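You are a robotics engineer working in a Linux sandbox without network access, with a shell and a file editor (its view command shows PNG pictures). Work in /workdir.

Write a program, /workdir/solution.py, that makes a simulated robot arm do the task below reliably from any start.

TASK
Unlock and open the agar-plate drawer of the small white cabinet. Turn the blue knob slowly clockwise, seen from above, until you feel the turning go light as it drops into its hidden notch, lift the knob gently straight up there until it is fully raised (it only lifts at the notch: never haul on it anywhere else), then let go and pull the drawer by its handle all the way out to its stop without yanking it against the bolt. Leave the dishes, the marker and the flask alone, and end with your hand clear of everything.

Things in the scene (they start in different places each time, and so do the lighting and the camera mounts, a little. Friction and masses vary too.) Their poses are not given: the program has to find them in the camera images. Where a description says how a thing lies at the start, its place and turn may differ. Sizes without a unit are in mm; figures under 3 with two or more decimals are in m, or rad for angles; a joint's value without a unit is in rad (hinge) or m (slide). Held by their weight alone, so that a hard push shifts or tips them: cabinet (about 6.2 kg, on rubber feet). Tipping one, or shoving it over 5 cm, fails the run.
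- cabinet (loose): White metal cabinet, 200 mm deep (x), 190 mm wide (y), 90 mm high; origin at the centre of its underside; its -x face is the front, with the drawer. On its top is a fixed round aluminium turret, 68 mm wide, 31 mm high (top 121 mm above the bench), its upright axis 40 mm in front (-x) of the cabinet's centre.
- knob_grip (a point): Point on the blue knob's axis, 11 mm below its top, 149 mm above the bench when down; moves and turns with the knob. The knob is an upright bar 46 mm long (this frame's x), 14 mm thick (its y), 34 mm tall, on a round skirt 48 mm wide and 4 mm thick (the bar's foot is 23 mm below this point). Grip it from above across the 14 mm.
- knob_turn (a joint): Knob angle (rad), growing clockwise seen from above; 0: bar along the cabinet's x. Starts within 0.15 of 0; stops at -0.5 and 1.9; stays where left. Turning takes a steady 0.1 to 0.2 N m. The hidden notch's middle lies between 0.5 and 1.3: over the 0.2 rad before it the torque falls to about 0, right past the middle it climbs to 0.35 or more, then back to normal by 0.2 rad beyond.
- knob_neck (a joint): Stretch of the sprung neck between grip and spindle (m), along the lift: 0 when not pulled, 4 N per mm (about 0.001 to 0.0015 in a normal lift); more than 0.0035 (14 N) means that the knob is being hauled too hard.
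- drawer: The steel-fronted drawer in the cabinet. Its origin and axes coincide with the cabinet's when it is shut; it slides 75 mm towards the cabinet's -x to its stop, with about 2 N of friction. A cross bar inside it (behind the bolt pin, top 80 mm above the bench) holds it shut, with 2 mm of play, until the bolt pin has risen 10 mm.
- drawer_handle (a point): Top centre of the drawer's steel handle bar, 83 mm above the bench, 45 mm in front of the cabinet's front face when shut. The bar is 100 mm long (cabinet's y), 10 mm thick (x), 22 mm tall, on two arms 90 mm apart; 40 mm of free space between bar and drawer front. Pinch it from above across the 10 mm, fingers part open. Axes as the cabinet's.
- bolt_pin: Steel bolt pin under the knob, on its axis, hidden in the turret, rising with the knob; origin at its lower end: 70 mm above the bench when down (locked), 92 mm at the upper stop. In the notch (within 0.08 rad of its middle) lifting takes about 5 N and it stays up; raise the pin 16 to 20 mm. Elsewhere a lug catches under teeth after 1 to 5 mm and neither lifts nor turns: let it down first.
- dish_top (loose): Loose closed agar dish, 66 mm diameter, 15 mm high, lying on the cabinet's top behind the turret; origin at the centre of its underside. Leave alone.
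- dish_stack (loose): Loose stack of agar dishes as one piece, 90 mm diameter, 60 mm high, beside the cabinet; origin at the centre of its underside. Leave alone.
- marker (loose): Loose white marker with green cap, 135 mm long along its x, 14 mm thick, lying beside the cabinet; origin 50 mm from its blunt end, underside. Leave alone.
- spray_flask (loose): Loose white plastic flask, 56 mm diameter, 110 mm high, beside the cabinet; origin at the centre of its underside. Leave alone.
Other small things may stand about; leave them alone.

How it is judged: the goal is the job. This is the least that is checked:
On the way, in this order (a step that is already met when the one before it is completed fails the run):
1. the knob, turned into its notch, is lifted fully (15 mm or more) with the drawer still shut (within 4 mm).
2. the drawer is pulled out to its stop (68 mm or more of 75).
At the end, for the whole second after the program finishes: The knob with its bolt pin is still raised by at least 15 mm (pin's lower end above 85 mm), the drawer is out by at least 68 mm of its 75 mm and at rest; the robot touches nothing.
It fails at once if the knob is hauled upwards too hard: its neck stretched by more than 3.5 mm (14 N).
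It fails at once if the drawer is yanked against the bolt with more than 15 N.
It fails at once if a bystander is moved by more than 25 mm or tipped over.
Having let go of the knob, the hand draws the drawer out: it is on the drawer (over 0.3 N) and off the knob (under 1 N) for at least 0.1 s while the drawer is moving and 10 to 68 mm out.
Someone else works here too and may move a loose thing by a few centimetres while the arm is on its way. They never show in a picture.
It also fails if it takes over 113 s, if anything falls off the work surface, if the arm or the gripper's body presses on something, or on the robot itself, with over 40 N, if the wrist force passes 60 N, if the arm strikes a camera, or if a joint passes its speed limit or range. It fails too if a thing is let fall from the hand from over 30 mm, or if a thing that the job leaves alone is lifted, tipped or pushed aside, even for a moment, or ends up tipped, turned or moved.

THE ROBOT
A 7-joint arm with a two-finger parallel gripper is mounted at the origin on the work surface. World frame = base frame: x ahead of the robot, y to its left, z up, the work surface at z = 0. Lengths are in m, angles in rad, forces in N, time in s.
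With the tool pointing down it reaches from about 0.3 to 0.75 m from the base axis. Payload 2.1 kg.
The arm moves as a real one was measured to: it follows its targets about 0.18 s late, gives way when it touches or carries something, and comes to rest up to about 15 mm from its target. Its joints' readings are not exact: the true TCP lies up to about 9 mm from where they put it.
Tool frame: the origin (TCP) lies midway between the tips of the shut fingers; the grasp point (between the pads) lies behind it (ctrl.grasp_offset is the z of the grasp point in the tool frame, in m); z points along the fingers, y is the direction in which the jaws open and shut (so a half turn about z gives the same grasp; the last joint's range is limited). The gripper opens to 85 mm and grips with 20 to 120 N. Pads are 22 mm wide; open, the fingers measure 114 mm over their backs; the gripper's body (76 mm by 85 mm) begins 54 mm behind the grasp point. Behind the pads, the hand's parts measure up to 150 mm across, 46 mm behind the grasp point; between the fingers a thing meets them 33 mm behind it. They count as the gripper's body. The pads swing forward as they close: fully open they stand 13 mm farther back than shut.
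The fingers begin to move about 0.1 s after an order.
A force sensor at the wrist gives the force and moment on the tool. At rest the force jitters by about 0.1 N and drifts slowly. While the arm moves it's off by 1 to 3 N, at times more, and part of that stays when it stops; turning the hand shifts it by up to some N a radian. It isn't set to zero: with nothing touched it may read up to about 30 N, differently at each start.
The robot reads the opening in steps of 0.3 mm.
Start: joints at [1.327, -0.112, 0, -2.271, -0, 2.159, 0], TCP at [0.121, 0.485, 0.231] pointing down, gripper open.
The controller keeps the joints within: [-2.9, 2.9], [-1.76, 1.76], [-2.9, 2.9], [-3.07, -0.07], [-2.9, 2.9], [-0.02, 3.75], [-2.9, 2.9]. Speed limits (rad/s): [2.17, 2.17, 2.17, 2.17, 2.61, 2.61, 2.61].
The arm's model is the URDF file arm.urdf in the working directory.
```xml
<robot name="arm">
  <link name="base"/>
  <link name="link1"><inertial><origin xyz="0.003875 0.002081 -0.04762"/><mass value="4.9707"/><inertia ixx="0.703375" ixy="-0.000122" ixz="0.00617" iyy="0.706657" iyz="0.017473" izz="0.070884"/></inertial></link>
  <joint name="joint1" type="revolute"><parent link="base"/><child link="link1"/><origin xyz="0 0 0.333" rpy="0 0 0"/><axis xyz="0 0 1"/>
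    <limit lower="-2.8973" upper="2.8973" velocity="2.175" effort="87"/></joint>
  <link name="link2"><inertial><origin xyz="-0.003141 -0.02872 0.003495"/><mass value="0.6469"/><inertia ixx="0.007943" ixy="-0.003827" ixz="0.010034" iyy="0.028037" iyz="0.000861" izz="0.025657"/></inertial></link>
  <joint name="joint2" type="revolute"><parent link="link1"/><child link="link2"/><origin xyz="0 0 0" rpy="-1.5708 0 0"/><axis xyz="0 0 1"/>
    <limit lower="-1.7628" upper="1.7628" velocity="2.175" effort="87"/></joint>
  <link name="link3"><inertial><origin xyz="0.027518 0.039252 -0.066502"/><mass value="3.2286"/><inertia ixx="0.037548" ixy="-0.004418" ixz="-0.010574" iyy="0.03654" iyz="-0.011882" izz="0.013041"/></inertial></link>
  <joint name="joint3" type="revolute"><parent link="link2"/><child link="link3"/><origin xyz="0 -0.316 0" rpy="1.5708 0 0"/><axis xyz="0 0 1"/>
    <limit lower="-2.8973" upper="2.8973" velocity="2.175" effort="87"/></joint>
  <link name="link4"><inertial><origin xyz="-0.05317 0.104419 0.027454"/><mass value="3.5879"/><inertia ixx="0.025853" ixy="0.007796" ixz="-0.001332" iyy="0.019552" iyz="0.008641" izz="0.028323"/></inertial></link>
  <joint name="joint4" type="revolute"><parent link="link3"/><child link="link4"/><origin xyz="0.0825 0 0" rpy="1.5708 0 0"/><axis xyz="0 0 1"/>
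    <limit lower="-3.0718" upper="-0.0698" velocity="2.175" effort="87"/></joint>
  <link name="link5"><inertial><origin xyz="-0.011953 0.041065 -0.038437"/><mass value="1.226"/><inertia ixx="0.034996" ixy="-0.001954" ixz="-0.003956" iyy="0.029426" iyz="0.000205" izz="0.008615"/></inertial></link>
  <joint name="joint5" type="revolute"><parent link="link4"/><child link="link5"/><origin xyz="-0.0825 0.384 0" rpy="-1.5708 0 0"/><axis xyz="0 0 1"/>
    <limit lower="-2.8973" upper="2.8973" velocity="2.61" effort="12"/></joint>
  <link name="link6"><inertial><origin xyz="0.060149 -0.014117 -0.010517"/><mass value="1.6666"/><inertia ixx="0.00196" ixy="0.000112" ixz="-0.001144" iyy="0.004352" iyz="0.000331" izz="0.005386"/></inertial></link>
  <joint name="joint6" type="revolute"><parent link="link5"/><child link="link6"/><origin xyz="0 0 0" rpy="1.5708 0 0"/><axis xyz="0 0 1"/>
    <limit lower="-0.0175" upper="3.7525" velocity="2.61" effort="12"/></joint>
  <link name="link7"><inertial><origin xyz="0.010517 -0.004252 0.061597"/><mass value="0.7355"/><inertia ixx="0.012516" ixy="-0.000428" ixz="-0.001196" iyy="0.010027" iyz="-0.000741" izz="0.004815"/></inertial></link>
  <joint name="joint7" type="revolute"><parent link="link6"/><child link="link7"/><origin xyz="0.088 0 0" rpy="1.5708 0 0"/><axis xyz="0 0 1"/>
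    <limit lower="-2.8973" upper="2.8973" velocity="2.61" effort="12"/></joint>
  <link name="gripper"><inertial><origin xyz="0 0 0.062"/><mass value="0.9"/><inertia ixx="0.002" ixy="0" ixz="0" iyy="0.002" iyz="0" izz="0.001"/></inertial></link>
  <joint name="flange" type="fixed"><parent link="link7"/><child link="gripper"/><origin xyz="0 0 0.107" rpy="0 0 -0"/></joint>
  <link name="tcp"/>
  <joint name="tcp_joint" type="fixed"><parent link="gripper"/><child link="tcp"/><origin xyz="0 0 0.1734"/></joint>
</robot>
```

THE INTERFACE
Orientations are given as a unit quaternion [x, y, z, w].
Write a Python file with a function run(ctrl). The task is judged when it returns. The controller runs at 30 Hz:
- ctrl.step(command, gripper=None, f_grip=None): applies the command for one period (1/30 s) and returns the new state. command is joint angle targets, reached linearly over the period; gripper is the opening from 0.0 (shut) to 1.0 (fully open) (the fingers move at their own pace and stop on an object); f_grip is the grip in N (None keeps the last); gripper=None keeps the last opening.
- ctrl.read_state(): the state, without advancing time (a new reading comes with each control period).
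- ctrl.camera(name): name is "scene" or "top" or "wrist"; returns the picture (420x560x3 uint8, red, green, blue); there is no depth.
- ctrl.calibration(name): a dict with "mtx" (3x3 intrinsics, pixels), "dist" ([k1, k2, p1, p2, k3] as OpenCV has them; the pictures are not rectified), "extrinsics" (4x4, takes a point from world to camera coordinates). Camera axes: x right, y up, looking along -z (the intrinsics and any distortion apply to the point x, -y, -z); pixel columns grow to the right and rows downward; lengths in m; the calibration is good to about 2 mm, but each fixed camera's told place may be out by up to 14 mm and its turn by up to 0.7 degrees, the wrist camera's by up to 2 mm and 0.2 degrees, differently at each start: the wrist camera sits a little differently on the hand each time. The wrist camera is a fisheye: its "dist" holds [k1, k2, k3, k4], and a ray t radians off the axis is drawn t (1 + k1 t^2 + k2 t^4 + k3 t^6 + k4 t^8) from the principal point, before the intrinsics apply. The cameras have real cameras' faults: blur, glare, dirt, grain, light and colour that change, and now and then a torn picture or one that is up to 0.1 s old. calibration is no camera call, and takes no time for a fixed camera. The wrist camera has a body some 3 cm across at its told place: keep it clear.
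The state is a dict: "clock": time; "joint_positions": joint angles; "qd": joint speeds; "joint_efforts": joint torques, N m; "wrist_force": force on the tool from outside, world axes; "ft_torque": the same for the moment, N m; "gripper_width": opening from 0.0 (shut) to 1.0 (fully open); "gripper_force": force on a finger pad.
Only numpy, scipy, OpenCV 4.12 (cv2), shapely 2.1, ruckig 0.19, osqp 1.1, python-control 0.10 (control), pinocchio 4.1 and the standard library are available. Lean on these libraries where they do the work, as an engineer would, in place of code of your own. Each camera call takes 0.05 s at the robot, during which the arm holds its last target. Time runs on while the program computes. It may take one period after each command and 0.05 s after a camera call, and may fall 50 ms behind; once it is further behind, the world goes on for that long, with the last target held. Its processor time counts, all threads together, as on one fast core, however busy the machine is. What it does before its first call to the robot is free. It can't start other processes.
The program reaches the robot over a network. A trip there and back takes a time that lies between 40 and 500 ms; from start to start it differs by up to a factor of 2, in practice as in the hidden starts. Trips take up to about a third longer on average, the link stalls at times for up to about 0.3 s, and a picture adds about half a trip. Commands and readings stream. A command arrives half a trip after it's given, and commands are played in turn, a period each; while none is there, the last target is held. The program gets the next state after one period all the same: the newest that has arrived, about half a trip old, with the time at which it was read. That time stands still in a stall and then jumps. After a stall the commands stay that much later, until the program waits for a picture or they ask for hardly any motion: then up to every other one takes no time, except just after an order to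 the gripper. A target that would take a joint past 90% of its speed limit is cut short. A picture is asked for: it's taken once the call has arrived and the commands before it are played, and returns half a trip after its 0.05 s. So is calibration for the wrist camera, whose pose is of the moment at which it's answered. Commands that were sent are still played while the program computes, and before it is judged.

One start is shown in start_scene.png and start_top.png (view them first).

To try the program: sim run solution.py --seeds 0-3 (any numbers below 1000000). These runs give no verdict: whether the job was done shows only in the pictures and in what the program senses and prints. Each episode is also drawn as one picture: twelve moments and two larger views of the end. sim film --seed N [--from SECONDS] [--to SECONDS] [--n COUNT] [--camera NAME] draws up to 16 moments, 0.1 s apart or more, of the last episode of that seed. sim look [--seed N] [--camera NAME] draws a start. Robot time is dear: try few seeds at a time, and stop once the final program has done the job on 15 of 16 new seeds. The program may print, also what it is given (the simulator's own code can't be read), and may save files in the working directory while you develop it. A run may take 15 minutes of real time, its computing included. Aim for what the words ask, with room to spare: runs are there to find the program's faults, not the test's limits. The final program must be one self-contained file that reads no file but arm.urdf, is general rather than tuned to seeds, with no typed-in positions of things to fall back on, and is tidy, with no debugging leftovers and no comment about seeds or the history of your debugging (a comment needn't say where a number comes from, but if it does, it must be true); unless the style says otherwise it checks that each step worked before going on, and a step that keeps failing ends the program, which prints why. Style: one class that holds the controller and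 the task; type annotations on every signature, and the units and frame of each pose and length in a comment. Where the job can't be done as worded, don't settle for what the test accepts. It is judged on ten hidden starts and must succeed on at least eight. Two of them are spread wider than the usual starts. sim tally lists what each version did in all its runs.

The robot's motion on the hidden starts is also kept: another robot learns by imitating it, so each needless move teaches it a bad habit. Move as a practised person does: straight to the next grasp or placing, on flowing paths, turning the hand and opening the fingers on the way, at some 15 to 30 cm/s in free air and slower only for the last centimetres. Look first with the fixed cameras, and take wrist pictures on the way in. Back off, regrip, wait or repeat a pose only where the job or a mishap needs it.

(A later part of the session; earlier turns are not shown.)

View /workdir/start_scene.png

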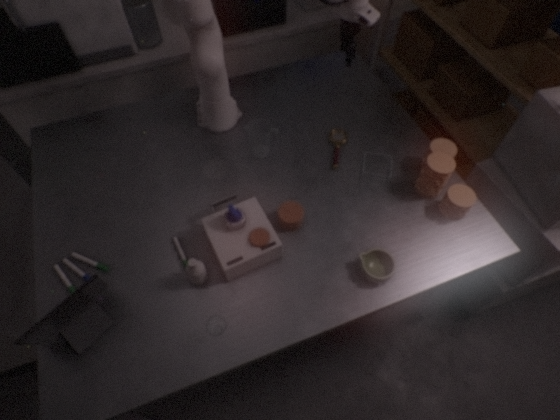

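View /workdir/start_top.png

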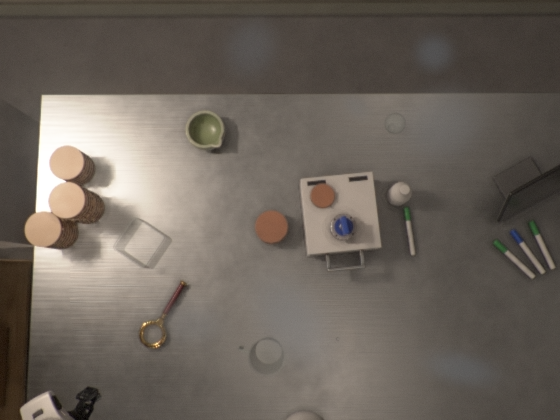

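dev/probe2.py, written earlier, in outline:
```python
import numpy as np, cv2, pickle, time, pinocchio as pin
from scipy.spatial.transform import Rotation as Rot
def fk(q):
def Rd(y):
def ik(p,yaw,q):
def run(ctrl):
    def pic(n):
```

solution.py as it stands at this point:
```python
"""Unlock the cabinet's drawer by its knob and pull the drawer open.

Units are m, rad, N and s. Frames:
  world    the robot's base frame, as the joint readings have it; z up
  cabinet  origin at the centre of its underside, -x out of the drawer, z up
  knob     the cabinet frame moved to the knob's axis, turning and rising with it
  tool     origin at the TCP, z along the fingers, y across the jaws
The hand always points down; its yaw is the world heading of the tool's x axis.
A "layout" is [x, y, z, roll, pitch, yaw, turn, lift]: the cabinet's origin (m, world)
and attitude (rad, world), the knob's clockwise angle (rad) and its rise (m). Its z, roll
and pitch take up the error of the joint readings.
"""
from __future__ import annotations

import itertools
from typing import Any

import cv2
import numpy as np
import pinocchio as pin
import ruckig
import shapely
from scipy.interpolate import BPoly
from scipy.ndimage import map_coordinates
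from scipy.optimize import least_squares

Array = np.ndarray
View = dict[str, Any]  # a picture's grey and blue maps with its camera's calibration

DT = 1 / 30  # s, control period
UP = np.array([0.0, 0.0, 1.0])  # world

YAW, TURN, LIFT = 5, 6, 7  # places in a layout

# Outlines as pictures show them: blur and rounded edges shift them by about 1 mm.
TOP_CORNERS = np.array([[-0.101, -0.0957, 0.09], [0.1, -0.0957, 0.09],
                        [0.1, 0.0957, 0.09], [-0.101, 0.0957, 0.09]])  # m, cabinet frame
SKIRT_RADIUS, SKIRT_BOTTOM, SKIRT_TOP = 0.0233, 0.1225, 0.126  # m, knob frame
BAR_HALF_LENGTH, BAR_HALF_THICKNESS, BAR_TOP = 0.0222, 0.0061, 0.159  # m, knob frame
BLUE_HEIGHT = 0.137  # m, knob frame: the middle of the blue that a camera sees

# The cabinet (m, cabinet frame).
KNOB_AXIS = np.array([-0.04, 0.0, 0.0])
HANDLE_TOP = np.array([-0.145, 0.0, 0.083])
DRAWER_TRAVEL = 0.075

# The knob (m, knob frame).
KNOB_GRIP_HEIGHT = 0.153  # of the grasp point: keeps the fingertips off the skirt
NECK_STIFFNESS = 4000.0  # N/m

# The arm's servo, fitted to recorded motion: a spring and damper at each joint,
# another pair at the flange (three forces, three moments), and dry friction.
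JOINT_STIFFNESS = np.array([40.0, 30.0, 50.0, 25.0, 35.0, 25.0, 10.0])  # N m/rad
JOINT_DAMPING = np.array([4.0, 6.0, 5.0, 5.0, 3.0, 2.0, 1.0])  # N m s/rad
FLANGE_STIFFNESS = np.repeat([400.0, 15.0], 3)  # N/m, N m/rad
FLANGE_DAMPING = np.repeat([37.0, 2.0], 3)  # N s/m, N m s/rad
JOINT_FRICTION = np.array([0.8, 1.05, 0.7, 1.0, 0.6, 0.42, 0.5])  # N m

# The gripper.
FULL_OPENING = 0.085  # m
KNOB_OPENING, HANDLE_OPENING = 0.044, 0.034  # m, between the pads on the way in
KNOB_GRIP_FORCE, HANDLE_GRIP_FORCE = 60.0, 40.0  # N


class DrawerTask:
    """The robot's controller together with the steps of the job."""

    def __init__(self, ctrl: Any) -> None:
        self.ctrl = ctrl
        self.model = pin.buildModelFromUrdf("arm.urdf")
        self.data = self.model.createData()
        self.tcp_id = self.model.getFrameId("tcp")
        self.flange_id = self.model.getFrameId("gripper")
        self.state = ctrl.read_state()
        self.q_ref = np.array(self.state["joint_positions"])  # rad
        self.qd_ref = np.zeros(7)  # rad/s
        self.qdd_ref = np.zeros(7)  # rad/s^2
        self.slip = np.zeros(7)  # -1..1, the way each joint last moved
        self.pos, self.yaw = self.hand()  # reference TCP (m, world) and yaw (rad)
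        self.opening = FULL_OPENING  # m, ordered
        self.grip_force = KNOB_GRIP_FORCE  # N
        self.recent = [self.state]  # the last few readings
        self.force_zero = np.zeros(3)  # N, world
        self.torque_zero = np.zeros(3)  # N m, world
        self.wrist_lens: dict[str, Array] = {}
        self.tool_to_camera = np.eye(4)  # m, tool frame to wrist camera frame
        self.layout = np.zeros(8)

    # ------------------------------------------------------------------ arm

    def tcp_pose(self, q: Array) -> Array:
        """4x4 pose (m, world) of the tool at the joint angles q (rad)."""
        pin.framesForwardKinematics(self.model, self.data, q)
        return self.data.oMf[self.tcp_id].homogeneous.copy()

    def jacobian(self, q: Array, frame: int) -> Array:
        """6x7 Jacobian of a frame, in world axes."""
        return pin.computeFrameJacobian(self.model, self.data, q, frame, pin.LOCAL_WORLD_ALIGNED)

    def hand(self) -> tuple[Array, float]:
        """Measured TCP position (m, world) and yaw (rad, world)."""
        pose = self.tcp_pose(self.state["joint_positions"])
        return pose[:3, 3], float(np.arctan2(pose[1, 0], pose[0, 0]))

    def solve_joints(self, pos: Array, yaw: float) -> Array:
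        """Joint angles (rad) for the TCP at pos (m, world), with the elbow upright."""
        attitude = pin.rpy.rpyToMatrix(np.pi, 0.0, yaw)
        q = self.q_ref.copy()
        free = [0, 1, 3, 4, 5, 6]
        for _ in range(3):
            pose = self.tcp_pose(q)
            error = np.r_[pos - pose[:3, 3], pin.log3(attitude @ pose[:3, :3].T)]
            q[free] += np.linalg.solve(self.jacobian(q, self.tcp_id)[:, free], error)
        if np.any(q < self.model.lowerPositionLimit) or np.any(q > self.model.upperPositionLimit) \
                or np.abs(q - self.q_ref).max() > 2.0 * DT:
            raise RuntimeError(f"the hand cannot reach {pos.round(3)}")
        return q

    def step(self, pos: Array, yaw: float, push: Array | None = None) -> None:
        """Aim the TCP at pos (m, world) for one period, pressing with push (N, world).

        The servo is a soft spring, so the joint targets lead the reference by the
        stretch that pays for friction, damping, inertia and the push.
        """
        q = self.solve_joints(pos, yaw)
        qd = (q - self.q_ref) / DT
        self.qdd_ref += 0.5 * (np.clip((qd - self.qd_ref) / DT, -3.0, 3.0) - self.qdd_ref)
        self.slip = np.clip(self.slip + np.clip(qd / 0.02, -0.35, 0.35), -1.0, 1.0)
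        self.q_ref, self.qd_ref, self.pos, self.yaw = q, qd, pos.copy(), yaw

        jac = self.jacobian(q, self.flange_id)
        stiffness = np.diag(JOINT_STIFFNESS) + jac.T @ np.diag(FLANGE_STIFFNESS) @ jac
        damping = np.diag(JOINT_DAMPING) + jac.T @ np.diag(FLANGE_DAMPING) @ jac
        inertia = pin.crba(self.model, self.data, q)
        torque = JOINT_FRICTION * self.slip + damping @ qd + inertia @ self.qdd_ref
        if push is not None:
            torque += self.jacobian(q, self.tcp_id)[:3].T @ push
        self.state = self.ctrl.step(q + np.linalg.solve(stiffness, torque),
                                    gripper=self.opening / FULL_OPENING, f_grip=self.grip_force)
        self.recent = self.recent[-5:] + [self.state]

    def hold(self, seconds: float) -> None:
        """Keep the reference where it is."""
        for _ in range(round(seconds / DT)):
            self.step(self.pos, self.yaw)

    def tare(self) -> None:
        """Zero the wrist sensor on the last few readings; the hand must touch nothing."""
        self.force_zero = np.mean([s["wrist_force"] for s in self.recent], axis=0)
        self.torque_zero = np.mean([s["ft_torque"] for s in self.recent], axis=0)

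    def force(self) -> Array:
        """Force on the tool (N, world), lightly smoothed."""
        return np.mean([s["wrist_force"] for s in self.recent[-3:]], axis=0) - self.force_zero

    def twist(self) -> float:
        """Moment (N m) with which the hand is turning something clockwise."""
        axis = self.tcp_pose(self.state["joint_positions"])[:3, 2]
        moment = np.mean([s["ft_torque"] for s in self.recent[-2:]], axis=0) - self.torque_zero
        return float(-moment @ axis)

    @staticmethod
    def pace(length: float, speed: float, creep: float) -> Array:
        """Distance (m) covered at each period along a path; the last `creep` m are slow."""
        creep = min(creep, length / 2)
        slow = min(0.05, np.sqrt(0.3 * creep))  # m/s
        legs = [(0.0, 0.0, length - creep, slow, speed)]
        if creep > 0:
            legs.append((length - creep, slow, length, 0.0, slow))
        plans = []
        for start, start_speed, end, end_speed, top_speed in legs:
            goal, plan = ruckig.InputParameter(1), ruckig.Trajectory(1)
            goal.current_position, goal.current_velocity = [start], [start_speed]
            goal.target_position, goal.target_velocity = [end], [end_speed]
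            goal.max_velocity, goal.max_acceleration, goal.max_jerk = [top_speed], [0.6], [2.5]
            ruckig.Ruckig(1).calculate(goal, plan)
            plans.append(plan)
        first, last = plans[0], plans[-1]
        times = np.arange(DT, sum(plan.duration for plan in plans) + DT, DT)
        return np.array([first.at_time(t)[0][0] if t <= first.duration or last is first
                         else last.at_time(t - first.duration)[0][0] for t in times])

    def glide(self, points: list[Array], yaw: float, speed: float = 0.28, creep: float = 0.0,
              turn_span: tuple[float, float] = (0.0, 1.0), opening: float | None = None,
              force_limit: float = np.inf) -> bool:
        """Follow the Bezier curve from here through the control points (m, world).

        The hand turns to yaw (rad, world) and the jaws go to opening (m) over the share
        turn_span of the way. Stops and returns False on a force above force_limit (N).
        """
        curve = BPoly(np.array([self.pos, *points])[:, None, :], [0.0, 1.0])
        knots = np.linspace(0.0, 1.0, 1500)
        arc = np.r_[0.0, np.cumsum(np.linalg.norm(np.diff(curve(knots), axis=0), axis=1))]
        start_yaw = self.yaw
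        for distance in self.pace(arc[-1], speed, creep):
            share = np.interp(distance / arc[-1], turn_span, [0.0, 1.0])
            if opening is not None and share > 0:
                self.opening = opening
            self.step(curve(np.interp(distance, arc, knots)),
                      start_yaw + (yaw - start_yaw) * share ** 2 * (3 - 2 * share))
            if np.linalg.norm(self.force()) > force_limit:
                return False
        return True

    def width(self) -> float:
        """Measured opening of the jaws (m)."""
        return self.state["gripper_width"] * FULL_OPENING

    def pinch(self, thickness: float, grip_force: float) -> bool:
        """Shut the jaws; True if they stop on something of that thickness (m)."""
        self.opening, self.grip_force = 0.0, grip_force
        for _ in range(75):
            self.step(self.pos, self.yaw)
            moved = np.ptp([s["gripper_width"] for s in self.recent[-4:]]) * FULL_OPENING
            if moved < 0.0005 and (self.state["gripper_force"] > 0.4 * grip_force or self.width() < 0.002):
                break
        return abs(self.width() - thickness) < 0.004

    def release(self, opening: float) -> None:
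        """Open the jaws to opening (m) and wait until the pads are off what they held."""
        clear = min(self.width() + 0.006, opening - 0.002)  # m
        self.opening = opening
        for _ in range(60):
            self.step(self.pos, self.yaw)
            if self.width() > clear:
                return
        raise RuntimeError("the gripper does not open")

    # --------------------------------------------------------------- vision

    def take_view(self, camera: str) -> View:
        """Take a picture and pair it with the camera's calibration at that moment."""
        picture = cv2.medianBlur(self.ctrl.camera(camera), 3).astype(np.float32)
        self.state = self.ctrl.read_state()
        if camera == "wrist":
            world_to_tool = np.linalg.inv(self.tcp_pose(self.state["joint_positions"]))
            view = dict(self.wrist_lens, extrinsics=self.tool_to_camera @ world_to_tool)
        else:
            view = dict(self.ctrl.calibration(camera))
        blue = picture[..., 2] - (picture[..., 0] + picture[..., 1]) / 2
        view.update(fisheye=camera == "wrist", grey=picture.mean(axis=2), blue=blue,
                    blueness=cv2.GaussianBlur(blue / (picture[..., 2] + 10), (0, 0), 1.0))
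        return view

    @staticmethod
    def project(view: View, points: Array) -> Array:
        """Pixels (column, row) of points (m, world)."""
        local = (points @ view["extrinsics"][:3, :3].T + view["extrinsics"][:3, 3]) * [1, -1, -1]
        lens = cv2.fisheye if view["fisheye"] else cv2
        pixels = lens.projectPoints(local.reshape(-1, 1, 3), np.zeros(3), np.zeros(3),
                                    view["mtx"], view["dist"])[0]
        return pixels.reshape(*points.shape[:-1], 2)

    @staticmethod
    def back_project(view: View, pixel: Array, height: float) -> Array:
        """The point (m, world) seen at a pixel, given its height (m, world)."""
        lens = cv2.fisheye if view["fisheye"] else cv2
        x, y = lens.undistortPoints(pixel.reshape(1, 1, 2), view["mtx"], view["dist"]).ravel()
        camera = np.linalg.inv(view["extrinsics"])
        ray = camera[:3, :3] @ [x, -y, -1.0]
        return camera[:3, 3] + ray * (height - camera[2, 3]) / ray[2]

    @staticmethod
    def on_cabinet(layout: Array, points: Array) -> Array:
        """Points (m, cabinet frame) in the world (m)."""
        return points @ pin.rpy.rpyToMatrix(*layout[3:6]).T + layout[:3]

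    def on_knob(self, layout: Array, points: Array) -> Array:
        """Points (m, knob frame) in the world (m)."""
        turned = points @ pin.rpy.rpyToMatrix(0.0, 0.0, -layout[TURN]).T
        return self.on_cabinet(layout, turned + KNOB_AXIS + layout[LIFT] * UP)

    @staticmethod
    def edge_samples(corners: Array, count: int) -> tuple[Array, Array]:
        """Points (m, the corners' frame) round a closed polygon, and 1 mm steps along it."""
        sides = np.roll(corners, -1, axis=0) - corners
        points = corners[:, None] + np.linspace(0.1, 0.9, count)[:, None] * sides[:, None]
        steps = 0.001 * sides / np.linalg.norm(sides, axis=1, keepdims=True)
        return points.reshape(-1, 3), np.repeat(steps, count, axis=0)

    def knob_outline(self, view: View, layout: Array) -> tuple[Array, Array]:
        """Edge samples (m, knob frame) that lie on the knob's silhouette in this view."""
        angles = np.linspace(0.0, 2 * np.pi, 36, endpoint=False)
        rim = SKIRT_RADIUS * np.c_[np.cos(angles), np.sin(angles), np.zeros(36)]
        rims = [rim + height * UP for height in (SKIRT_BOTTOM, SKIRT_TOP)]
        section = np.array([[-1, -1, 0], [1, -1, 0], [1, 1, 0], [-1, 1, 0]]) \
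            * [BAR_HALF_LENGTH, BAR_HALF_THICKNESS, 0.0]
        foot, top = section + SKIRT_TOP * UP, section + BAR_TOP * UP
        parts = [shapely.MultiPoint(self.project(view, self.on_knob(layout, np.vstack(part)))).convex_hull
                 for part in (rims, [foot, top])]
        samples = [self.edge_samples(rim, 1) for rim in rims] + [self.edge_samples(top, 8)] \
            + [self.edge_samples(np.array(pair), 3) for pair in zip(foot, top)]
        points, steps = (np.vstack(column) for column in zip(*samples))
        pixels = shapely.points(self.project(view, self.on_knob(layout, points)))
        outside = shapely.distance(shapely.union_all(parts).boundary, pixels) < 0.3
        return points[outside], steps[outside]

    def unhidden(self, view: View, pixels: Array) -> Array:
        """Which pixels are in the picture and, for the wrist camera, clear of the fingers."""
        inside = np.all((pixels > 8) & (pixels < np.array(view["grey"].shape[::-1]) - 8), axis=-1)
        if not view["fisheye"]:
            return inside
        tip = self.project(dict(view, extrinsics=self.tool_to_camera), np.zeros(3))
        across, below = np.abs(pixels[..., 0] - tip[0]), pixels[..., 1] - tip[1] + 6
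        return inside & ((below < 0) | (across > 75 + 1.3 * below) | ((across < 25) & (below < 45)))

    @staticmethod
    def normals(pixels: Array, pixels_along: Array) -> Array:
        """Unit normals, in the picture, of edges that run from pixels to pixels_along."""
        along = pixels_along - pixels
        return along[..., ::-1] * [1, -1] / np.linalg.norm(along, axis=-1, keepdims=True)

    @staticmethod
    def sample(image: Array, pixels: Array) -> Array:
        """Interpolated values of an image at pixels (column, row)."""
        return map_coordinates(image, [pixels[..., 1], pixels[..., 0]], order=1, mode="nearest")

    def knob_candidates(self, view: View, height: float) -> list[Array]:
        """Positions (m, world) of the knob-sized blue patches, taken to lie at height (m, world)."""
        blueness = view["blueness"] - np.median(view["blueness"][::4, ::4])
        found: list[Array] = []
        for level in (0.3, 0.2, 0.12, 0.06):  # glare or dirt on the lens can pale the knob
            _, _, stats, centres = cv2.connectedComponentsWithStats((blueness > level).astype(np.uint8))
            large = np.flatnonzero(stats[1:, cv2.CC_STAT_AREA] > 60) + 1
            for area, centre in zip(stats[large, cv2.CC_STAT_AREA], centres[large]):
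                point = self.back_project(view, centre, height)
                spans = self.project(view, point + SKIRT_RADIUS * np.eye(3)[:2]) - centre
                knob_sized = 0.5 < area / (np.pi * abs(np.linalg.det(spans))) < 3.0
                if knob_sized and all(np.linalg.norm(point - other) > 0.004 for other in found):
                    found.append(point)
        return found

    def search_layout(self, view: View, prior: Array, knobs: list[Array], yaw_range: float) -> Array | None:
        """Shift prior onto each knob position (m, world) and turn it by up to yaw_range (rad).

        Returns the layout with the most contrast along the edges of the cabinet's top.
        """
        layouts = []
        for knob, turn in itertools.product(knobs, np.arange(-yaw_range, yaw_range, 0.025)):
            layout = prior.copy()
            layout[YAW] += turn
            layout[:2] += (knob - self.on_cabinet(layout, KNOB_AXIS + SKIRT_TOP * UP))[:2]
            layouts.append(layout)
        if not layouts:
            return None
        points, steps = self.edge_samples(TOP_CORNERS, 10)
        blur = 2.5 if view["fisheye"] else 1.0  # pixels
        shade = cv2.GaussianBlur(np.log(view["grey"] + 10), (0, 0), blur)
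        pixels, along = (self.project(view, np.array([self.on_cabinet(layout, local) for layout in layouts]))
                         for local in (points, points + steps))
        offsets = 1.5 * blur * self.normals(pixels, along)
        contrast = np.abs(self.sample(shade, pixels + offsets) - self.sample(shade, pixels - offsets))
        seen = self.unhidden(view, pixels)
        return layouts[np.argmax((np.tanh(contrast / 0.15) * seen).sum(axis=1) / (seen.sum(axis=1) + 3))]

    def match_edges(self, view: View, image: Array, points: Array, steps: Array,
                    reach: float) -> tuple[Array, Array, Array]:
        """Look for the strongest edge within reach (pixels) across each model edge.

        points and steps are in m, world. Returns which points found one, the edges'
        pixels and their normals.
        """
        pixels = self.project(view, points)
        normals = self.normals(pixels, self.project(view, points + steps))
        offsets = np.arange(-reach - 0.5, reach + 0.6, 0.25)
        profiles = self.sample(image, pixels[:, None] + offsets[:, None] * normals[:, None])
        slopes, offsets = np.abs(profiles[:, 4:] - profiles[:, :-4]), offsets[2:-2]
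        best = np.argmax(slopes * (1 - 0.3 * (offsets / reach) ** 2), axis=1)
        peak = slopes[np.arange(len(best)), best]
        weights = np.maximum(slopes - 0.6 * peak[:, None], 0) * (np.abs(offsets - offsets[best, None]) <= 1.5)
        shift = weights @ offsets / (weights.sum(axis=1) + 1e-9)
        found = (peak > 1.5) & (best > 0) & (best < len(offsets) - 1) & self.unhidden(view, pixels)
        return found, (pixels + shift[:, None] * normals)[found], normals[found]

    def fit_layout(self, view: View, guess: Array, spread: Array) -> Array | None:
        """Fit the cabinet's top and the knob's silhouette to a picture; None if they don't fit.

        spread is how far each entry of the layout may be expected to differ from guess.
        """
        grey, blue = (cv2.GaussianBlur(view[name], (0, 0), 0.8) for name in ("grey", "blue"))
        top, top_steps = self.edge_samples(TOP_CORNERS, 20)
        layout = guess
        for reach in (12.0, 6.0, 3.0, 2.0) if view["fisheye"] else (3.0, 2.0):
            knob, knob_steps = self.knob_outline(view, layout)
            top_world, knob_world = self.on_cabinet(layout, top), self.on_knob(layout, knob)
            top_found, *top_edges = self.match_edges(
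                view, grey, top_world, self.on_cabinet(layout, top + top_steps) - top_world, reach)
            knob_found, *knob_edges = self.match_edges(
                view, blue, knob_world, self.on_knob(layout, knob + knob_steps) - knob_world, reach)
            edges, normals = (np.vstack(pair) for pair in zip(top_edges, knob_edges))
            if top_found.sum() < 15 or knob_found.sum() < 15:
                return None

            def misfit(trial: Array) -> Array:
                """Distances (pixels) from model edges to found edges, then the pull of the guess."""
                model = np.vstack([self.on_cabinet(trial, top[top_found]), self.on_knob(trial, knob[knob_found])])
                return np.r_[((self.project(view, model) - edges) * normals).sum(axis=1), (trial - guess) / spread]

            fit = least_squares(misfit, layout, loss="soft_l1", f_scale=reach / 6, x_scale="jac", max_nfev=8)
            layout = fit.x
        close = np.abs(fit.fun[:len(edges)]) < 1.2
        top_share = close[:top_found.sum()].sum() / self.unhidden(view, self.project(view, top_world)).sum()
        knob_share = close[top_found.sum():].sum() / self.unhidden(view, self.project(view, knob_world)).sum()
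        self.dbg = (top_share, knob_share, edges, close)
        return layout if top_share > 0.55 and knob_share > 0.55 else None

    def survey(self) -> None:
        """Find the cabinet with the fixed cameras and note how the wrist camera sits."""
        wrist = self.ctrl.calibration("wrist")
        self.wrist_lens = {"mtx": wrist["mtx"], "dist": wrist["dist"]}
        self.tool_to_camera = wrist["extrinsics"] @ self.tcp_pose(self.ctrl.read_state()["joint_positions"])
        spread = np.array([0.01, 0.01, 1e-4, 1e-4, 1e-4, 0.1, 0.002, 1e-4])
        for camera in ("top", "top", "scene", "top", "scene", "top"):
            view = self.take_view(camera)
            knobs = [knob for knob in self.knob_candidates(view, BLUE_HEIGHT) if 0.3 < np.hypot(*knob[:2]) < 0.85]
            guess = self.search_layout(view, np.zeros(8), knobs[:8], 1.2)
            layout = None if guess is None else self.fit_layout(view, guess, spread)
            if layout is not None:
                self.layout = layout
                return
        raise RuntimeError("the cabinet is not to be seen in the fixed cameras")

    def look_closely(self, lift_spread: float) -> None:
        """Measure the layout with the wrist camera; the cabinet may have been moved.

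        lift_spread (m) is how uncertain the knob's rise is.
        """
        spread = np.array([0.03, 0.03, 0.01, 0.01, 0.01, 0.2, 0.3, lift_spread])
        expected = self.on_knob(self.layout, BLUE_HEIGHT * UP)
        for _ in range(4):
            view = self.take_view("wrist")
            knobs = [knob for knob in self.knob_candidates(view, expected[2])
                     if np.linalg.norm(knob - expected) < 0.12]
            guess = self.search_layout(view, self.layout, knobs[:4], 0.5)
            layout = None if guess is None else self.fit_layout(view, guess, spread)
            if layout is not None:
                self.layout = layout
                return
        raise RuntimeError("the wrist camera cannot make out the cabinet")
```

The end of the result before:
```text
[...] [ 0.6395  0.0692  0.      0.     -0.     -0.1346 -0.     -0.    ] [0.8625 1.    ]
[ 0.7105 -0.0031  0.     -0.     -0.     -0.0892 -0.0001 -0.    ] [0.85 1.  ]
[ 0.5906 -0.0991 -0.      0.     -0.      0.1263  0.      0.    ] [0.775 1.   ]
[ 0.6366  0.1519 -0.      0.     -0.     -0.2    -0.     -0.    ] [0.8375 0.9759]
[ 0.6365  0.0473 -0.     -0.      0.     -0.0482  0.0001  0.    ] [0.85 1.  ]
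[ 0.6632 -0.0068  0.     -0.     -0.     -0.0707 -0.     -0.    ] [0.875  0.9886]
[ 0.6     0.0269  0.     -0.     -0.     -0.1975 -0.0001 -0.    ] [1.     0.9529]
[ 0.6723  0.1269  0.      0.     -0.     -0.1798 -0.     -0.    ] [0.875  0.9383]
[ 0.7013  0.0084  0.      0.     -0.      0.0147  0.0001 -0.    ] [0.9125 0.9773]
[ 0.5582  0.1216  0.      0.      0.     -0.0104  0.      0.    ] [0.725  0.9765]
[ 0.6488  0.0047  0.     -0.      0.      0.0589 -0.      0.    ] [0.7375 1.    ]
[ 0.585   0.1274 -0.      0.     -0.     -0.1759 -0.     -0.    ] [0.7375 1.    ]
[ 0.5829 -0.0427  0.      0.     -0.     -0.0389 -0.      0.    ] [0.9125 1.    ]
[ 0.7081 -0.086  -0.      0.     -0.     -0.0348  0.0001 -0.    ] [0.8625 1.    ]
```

```bash
cd /workdir; grep -c "def " solution.py; tail -3 solution.py; python - <<'E'
s=open('solution.py').read()
def rep(a,b):
    global s
    assert s.count(a)==1,a
    s=s.replace(a,b)
rep("        self.opening = FULL_OPENING","        self.tilt = np.zeros(2)  # rad, world: reference roll and pitch of the vertical\n        self.opening = FULL_OPENING")
rep("attitude = pin.rpy.rpyToMatrix(np.pi, 0.0, yaw)","""attitude = pin.rpy.rpyToMatrix(*self.tilt, self.layout[YAW]) \\
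            @ pin.rpy.rpyToMatrix(np.pi, 0.0, yaw - self.layout[YAW])""")
rep("        q = self.solve_joints(pos, yaw)\n","        self.tilt += np.clip(0.2 * (self.layout[3:5] - self.tilt), -0.05 * DT, 0.05 * DT)\n        q = self.solve_joints(pos, yaw)\n")
rep("        self.dbg = (top_share, knob_share, edges, close)\n","")
s+='''
    # ----------------------------------------------------------------- task

    def knob_grasp(self) -> tuple[Array, float]:
        """TCP position (m, world) and yaw (rad, world) that hold the knob."""
        return (self.on_knob(self.layout, (KNOB_GRIP_HEIGHT + self.ctrl.grasp_offset) * UP),
                self.layout[YAW] - self.layout[TURN])

    def handle_grasp(self) -> tuple[Array, float]:
        """TCP position (m, world) and yaw (rad, world) that hold the handle."""
        return (self.on_cabinet(self.layout, HANDLE_TOP + self.ctrl.grasp_offset * UP),
                self.layout[YAW] - np.pi / 2)

    def come_down_on(self, pos: Array, yaw: float, opening: float, thickness: float, grip_force: float) -> bool:
        """Lower the hand to pos (m, world) and pinch what is there, thickness (m) across."""
        self.tare()
        above = np.r_[pos[:2], self.pos[2]]
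        if not self.glide([above, above, pos], yaw, speed=0.15, creep=0.012, turn_span=(0.0, 0.6),
                          opening=opening, force_limit=7.0):
            return False
        self.hold(0.1)
        self.tare()
        return self.pinch(thickness, grip_force)

    def grasp_knob(self) -> None:
        """Fly to the knob, look at it from just above, and take hold."""
        pos, yaw = self.knob_grasp()
        hover = pos + 0.075 * UP
        self.glide([self.pos + (hover - self.pos) * [0.3, 0.3, 0.0] + 0.03 * UP, hover + 0.06 * UP, hover], yaw,
                   turn_span=(0.1, 0.9), opening=KNOB_OPENING)
        for _ in range(3):
            self.look_closely(1e-4)
            pos, yaw = self.knob_grasp()
            if self.come_down_on(pos, yaw, KNOB_OPENING, 0.014, KNOB_GRIP_FORCE):
                return
            self.release(KNOB_OPENING)
            self.glide([np.r_[self.pos[:2], pos[2] + 0.075]], self.yaw, speed=0.15)
        raise RuntimeError("the knob cannot be gripped")

    def knob_angle(self) -> float:
        """Clockwise angle (rad) of the knob in the hand."""
        return self.layout[YAW] - self.hand()[1]

    def turn_to_notch(self) -> None:
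        """Turn clockwise until the knob goes light and then heavy, and stop in between."""
        start = angle = self.knob_angle()
        steady, lowest, middle, speed = 0.0, np.inf, None, 0.0
        while self.layout[YAW] - self.yaw < 1.55:
            angle, last, twist = self.knob_angle(), angle, self.twist()
            light = angle > start + 0.08 and twist < steady - 0.03
            if angle < start + 0.08:
                steady += 0.3 * (twist - steady)
            elif abs(twist - steady) < 0.03:
                steady += max(angle - last, 0.0) / 0.25 * (twist - steady)
            if light:
                lowest, middle = min(lowest, twist), angle
            if middle is not None and twist > steady + 0.08:
                break
            speed += np.clip((0.1 if light else 0.28) - speed, -3.0 * DT, 1.0 * DT)
            self.step(self.pos, self.yaw - speed * DT)
        else:
            raise RuntimeError("no notch could be felt")
        print('notch', start, steady, lowest, middle, angle, self.layout[YAW] - self.yaw)
        self.hold(0.3)
        self.layout[TURN] = middle

    def lift_knob(self) -> bool:
        """Raise the knob gently; False if it will not come."""
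        up = self.on_cabinet(self.layout, UP) - self.layout[:3]
        base, start = self.pos.copy(), self.hand()[0]
        height, rise = 0.0, 0.0
        for tick in range(240):
            pull = -self.force() @ up
            rise = (self.hand()[0] - start) @ up - pull / NECK_STIFFNESS
            if rise > 0.0178 or pull > 9.0:
                break
            speed = np.clip(1.5 * (0.0195 - rise), 0.003, 0.012)
            height = min(height + speed * DT, rise + 0.016)
            self.step(base + height * up, self.yaw, push=min(tick * DT / 0.4, 1.0) * 3.0 * up)
        print('lift', rise, pull, height)
        self.layout[LIFT] = rise
        self.pos = base + rise * up
        self.q_ref = self.solve_joints(self.pos, self.yaw)
        return rise > 0.016

    def grasp_handle(self) -> None:
        """Leave the knob, check from above the handle that it stayed up, and take the handle."""
        self.release(KNOB_OPENING)
        pos, yaw = self.handle_grasp()
        hover = pos + 0.085 * UP
        clear = self.pos + 0.075 * UP
        self.glide([clear, clear, np.r_[hover[:2], clear[2]], hover], yaw, speed=0.22, turn_span=(0.25, 0.95),
                   opening=HANDLE_OPENING)
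        for _ in range(3):
            self.look_closely(0.01)
            print('seen', self.layout.round(4))
            pos, yaw = self.handle_grasp()
            if self.come_down_on(pos, yaw, HANDLE_OPENING, 0.010, HANDLE_GRIP_FORCE):
                return
            self.release(HANDLE_OPENING)
            self.glide([np.r_[self.pos[:2], pos[2] + 0.085]], self.yaw, speed=0.15)
        raise RuntimeError("the handle cannot be gripped")

    def pull_drawer(self) -> None:
        """Draw the drawer out until it rests on its stop."""
        out = self.layout[:3] - self.on_cabinet(self.layout, np.array([1.0, 0.0, 0.0]))
        base, start = self.pos.copy(), self.hand()[0]
        reach, speed = 0.0, 0.0
        for _ in range(300):
            travel, pull = (self.hand()[0] - start) @ out, -self.force() @ out
            if pull > 9.0 or (travel > DRAWER_TRAVEL - 0.005 and pull > 5.0):
                break
            wanted = 0.02 if travel < 0.004 else np.clip(2.5 * (DRAWER_TRAVEL + 0.004 - reach), 0.012, 0.07)
            speed += np.clip(wanted - speed, -0.3 * DT, 0.2 * DT)
            reach += speed * DT
            self.step(base + reach * out, self.yaw, push=1.5 * out)
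        print('pull', travel, pull, reach)
        self.pos = base + travel * out
        self.q_ref = self.solve_joints(self.pos, self.yaw)

    def withdraw(self) -> None:
        """Let go and rise clear."""
        self.release(HANDLE_OPENING)
        self.glide([self.pos + 0.10 * UP], self.yaw, speed=0.2)

    def run(self) -> None:
        self.survey()
        print('top', self.layout.round(4))
        self.grasp_knob()
        print('wrist', self.layout.round(4), self.width(), self.state['clock'])
        self.turn_to_notch()
        if self.lift_knob():
            self.grasp_handle()
            self.pull_drawer()
        self.withdraw()


def run(ctrl: Any) -> None:
    """Entry point."""
    DrawerTask(ctrl).run()
'''
s=s.replace("or np.abs(q - self.q_ref).max() > 2.0 * DT","or np.abs(q - self.q_ref).max() > 0.15")
open('solution.py','w').write(s)
E
cat > dev/wrap_tail.py <<'E'


import pickle as _pk, sys as _sys, traceback as _tb
class _Proxy:
    def __init__(s, c): s.c=c; s.grasp_offset=c.grasp_offset; s.L=dict(log=[],pics=[],cal={}); s.T=None
    def read_state(s): return s.c.read_state()
    def calibration(s,n):
        r=s.c.calibration(n); s.L['cal'][n]=(r,s.c.read_state()); return r
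    def camera(s,n):
        im=s.c.camera(n); s.L['pics'].append((n,im,s.c.read_state(),s.T.layout.copy(),len(s.L['log']))); return im
    def step(s,q,**k):
        st=s.c.step(q,**k); T=s.T; f=_sys._getframe(); names=[]
        while f and len(names)<6: names.append(f.f_code.co_name); f=f.f_back
        s.L['log'].append(dict(q=q,st=st,pos=T.pos.copy(),yaw=T.yaw,qref=T.q_ref.copy(),fz=T.force_zero.copy(),tz=T.torque_zero.copy(),lay=T.layout.copy(),names=names[2:])); return st
def run(ctrl):
    p=_Proxy(ctrl); T=p.T=DrawerTask(p)
    try: T.run()
    except Exception: print(_tb.format_exc())
    p.L['lay']=T.layout; name='r_%d_%d'%tuple((1000*T.layout[:2]).astype(int)); print('log',name); _pk.dump(p.L,open(f'dev/data/{name}.pkl','wb'))
E
cat > dev/go.sh <<'E'
cd /workdir; cat solution.py dev/wrap_tail.py > dev/wrapped.py; sim run dev/wrapped.py --seeds $1
E
cat > dev/plot.py <<'E'
import sys; sys.path.insert(0,'dev')
from probe2 import *
import matplotlib; matplotlib.use('Agg'); import matplotlib.pyplot as plt
N=sys.argv[1:]; fig,ax=plt.subplots(6,len(N),figsize=(10*len(N),17),squeeze=False)
for j,n in enumerate(N):
    G=pickle.load(open(f'dev/data/{n}.pkl','rb'))['log']
    t=np.array([g['st']['clock'] for g in G]); Tm=np.array([fk(g['st']['joint_positions']) for g in G]); P=Tm[:,:3,3]; R=np.array([g['pos'] for g in G])
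    Fo=np.array([g['st']['wrist_force']-g['fz'] for g in G]); tw=np.array([-(g['st']['ft_torque']-g['tz'])@T[:3,2] for g,T in zip(G,Tm)])
    ang=np.array([g['lay'][5] for g in G])-np.arctan2(Tm[:,1,0],Tm[:,0,0])
    ax[0,j].plot(t,1000*(P-R)); ax[0,j].set_ylim(-15,15); ax[0,j].set_title(n+' meas-ref mm')
    ax[1,j].plot(t,Fo); ax[1,j].set_ylim(-12,12); ax[1,j].set_title('force')
    ax[2,j].plot(t[1:],np.linalg.norm(np.diff(P,axis=0),axis=1)/np.maximum(np.diff(t),.02)); ax[2,j].plot(t,P[:,2]); ax[2,j].plot(t,[g['st']['gripper_width']*.085 for g in G]); ax[2,j].set_title('speed,z,width')
    ax[3,j].plot(t,tw); ax[3,j].plot(t,ang/4); ax[3,j].plot(t,[(g['lay'][5]-g['yaw'])/4 for g in G]);ax[3,j].set_ylim(-.3,.5); ax[3,j].set_title('twist, angle/4')
    m=np.array(['turn_to_notch' in g['names'] for g in G]); ax[4,j].plot(ang[m],tw[m],'.-'); ax[4,j].set_title('twist vs angle')
    m=np.array(['lift_knob' in g['names'] for g in G])
    if m.any(): ax[5,j].plot(1000*(P[m,2]-P[m,2][0]),-Fo[m,2],'.-')
    m=np.array(['pull_drawer' in g['names'] for g in G])
    if m.any(): ax[5,j].plot(1000*np.linalg.norm(P[m]-P[m][0],axis=1),Fo[m,0],'.-')
for a in ax.ravel(): a.grid()
plt.tight_layout(); plt.savefig('dev/p.png',dpi=90)
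E
sh dev/go.sh 0
```

```text
32
                self.layout = layout
                return
        raise RuntimeError("the wrist camera cannot make out the cabinet")
seed 0: ran (22.67 s, 0.05 s of it while the program computed)
  peaks (forces smoothed over 0.04 s; joint_speed as a share of its limit): {'wrist_N': 9.69, 'joint_speed': 0.71}
  printed:
    top [ 6.730e-01  6.030e-02  0.000e+00 -0.000e+00 -0.000e+00 -2.011e-01
     -1.000e-04  0.000e+00]
    wrist [ 0.6739  0.0504  0.0091 -0.0165 -0.0294 -0.1866 -0.1256 -0.    ] 0.01281967213114754 5.775
    notch -0.12295017669152127 0.22795217929615866 0.051295466251327054 0.6029386388703664 0.6386014945890823 0.7197000677073002
    lift 0.018064885242271792 5.36611912372816 0.0259189562252975
    seen [ 0.6715  0.0537  0.0081 -0.0126 -0.0258 -0.1863  0.6187  0.0203]
    pull 0.07519220644866974 5.102101298091163 0.0863010230427062
    log r_671_53
seed 0 drawn, picture: /workdir/pics/film_4_0.png
1 run
```

```bash
cd /workdir; python dev/plot.py r_671_53
```

View /workdir/dev/p.png

View /workdir/pics/film_4_0.png

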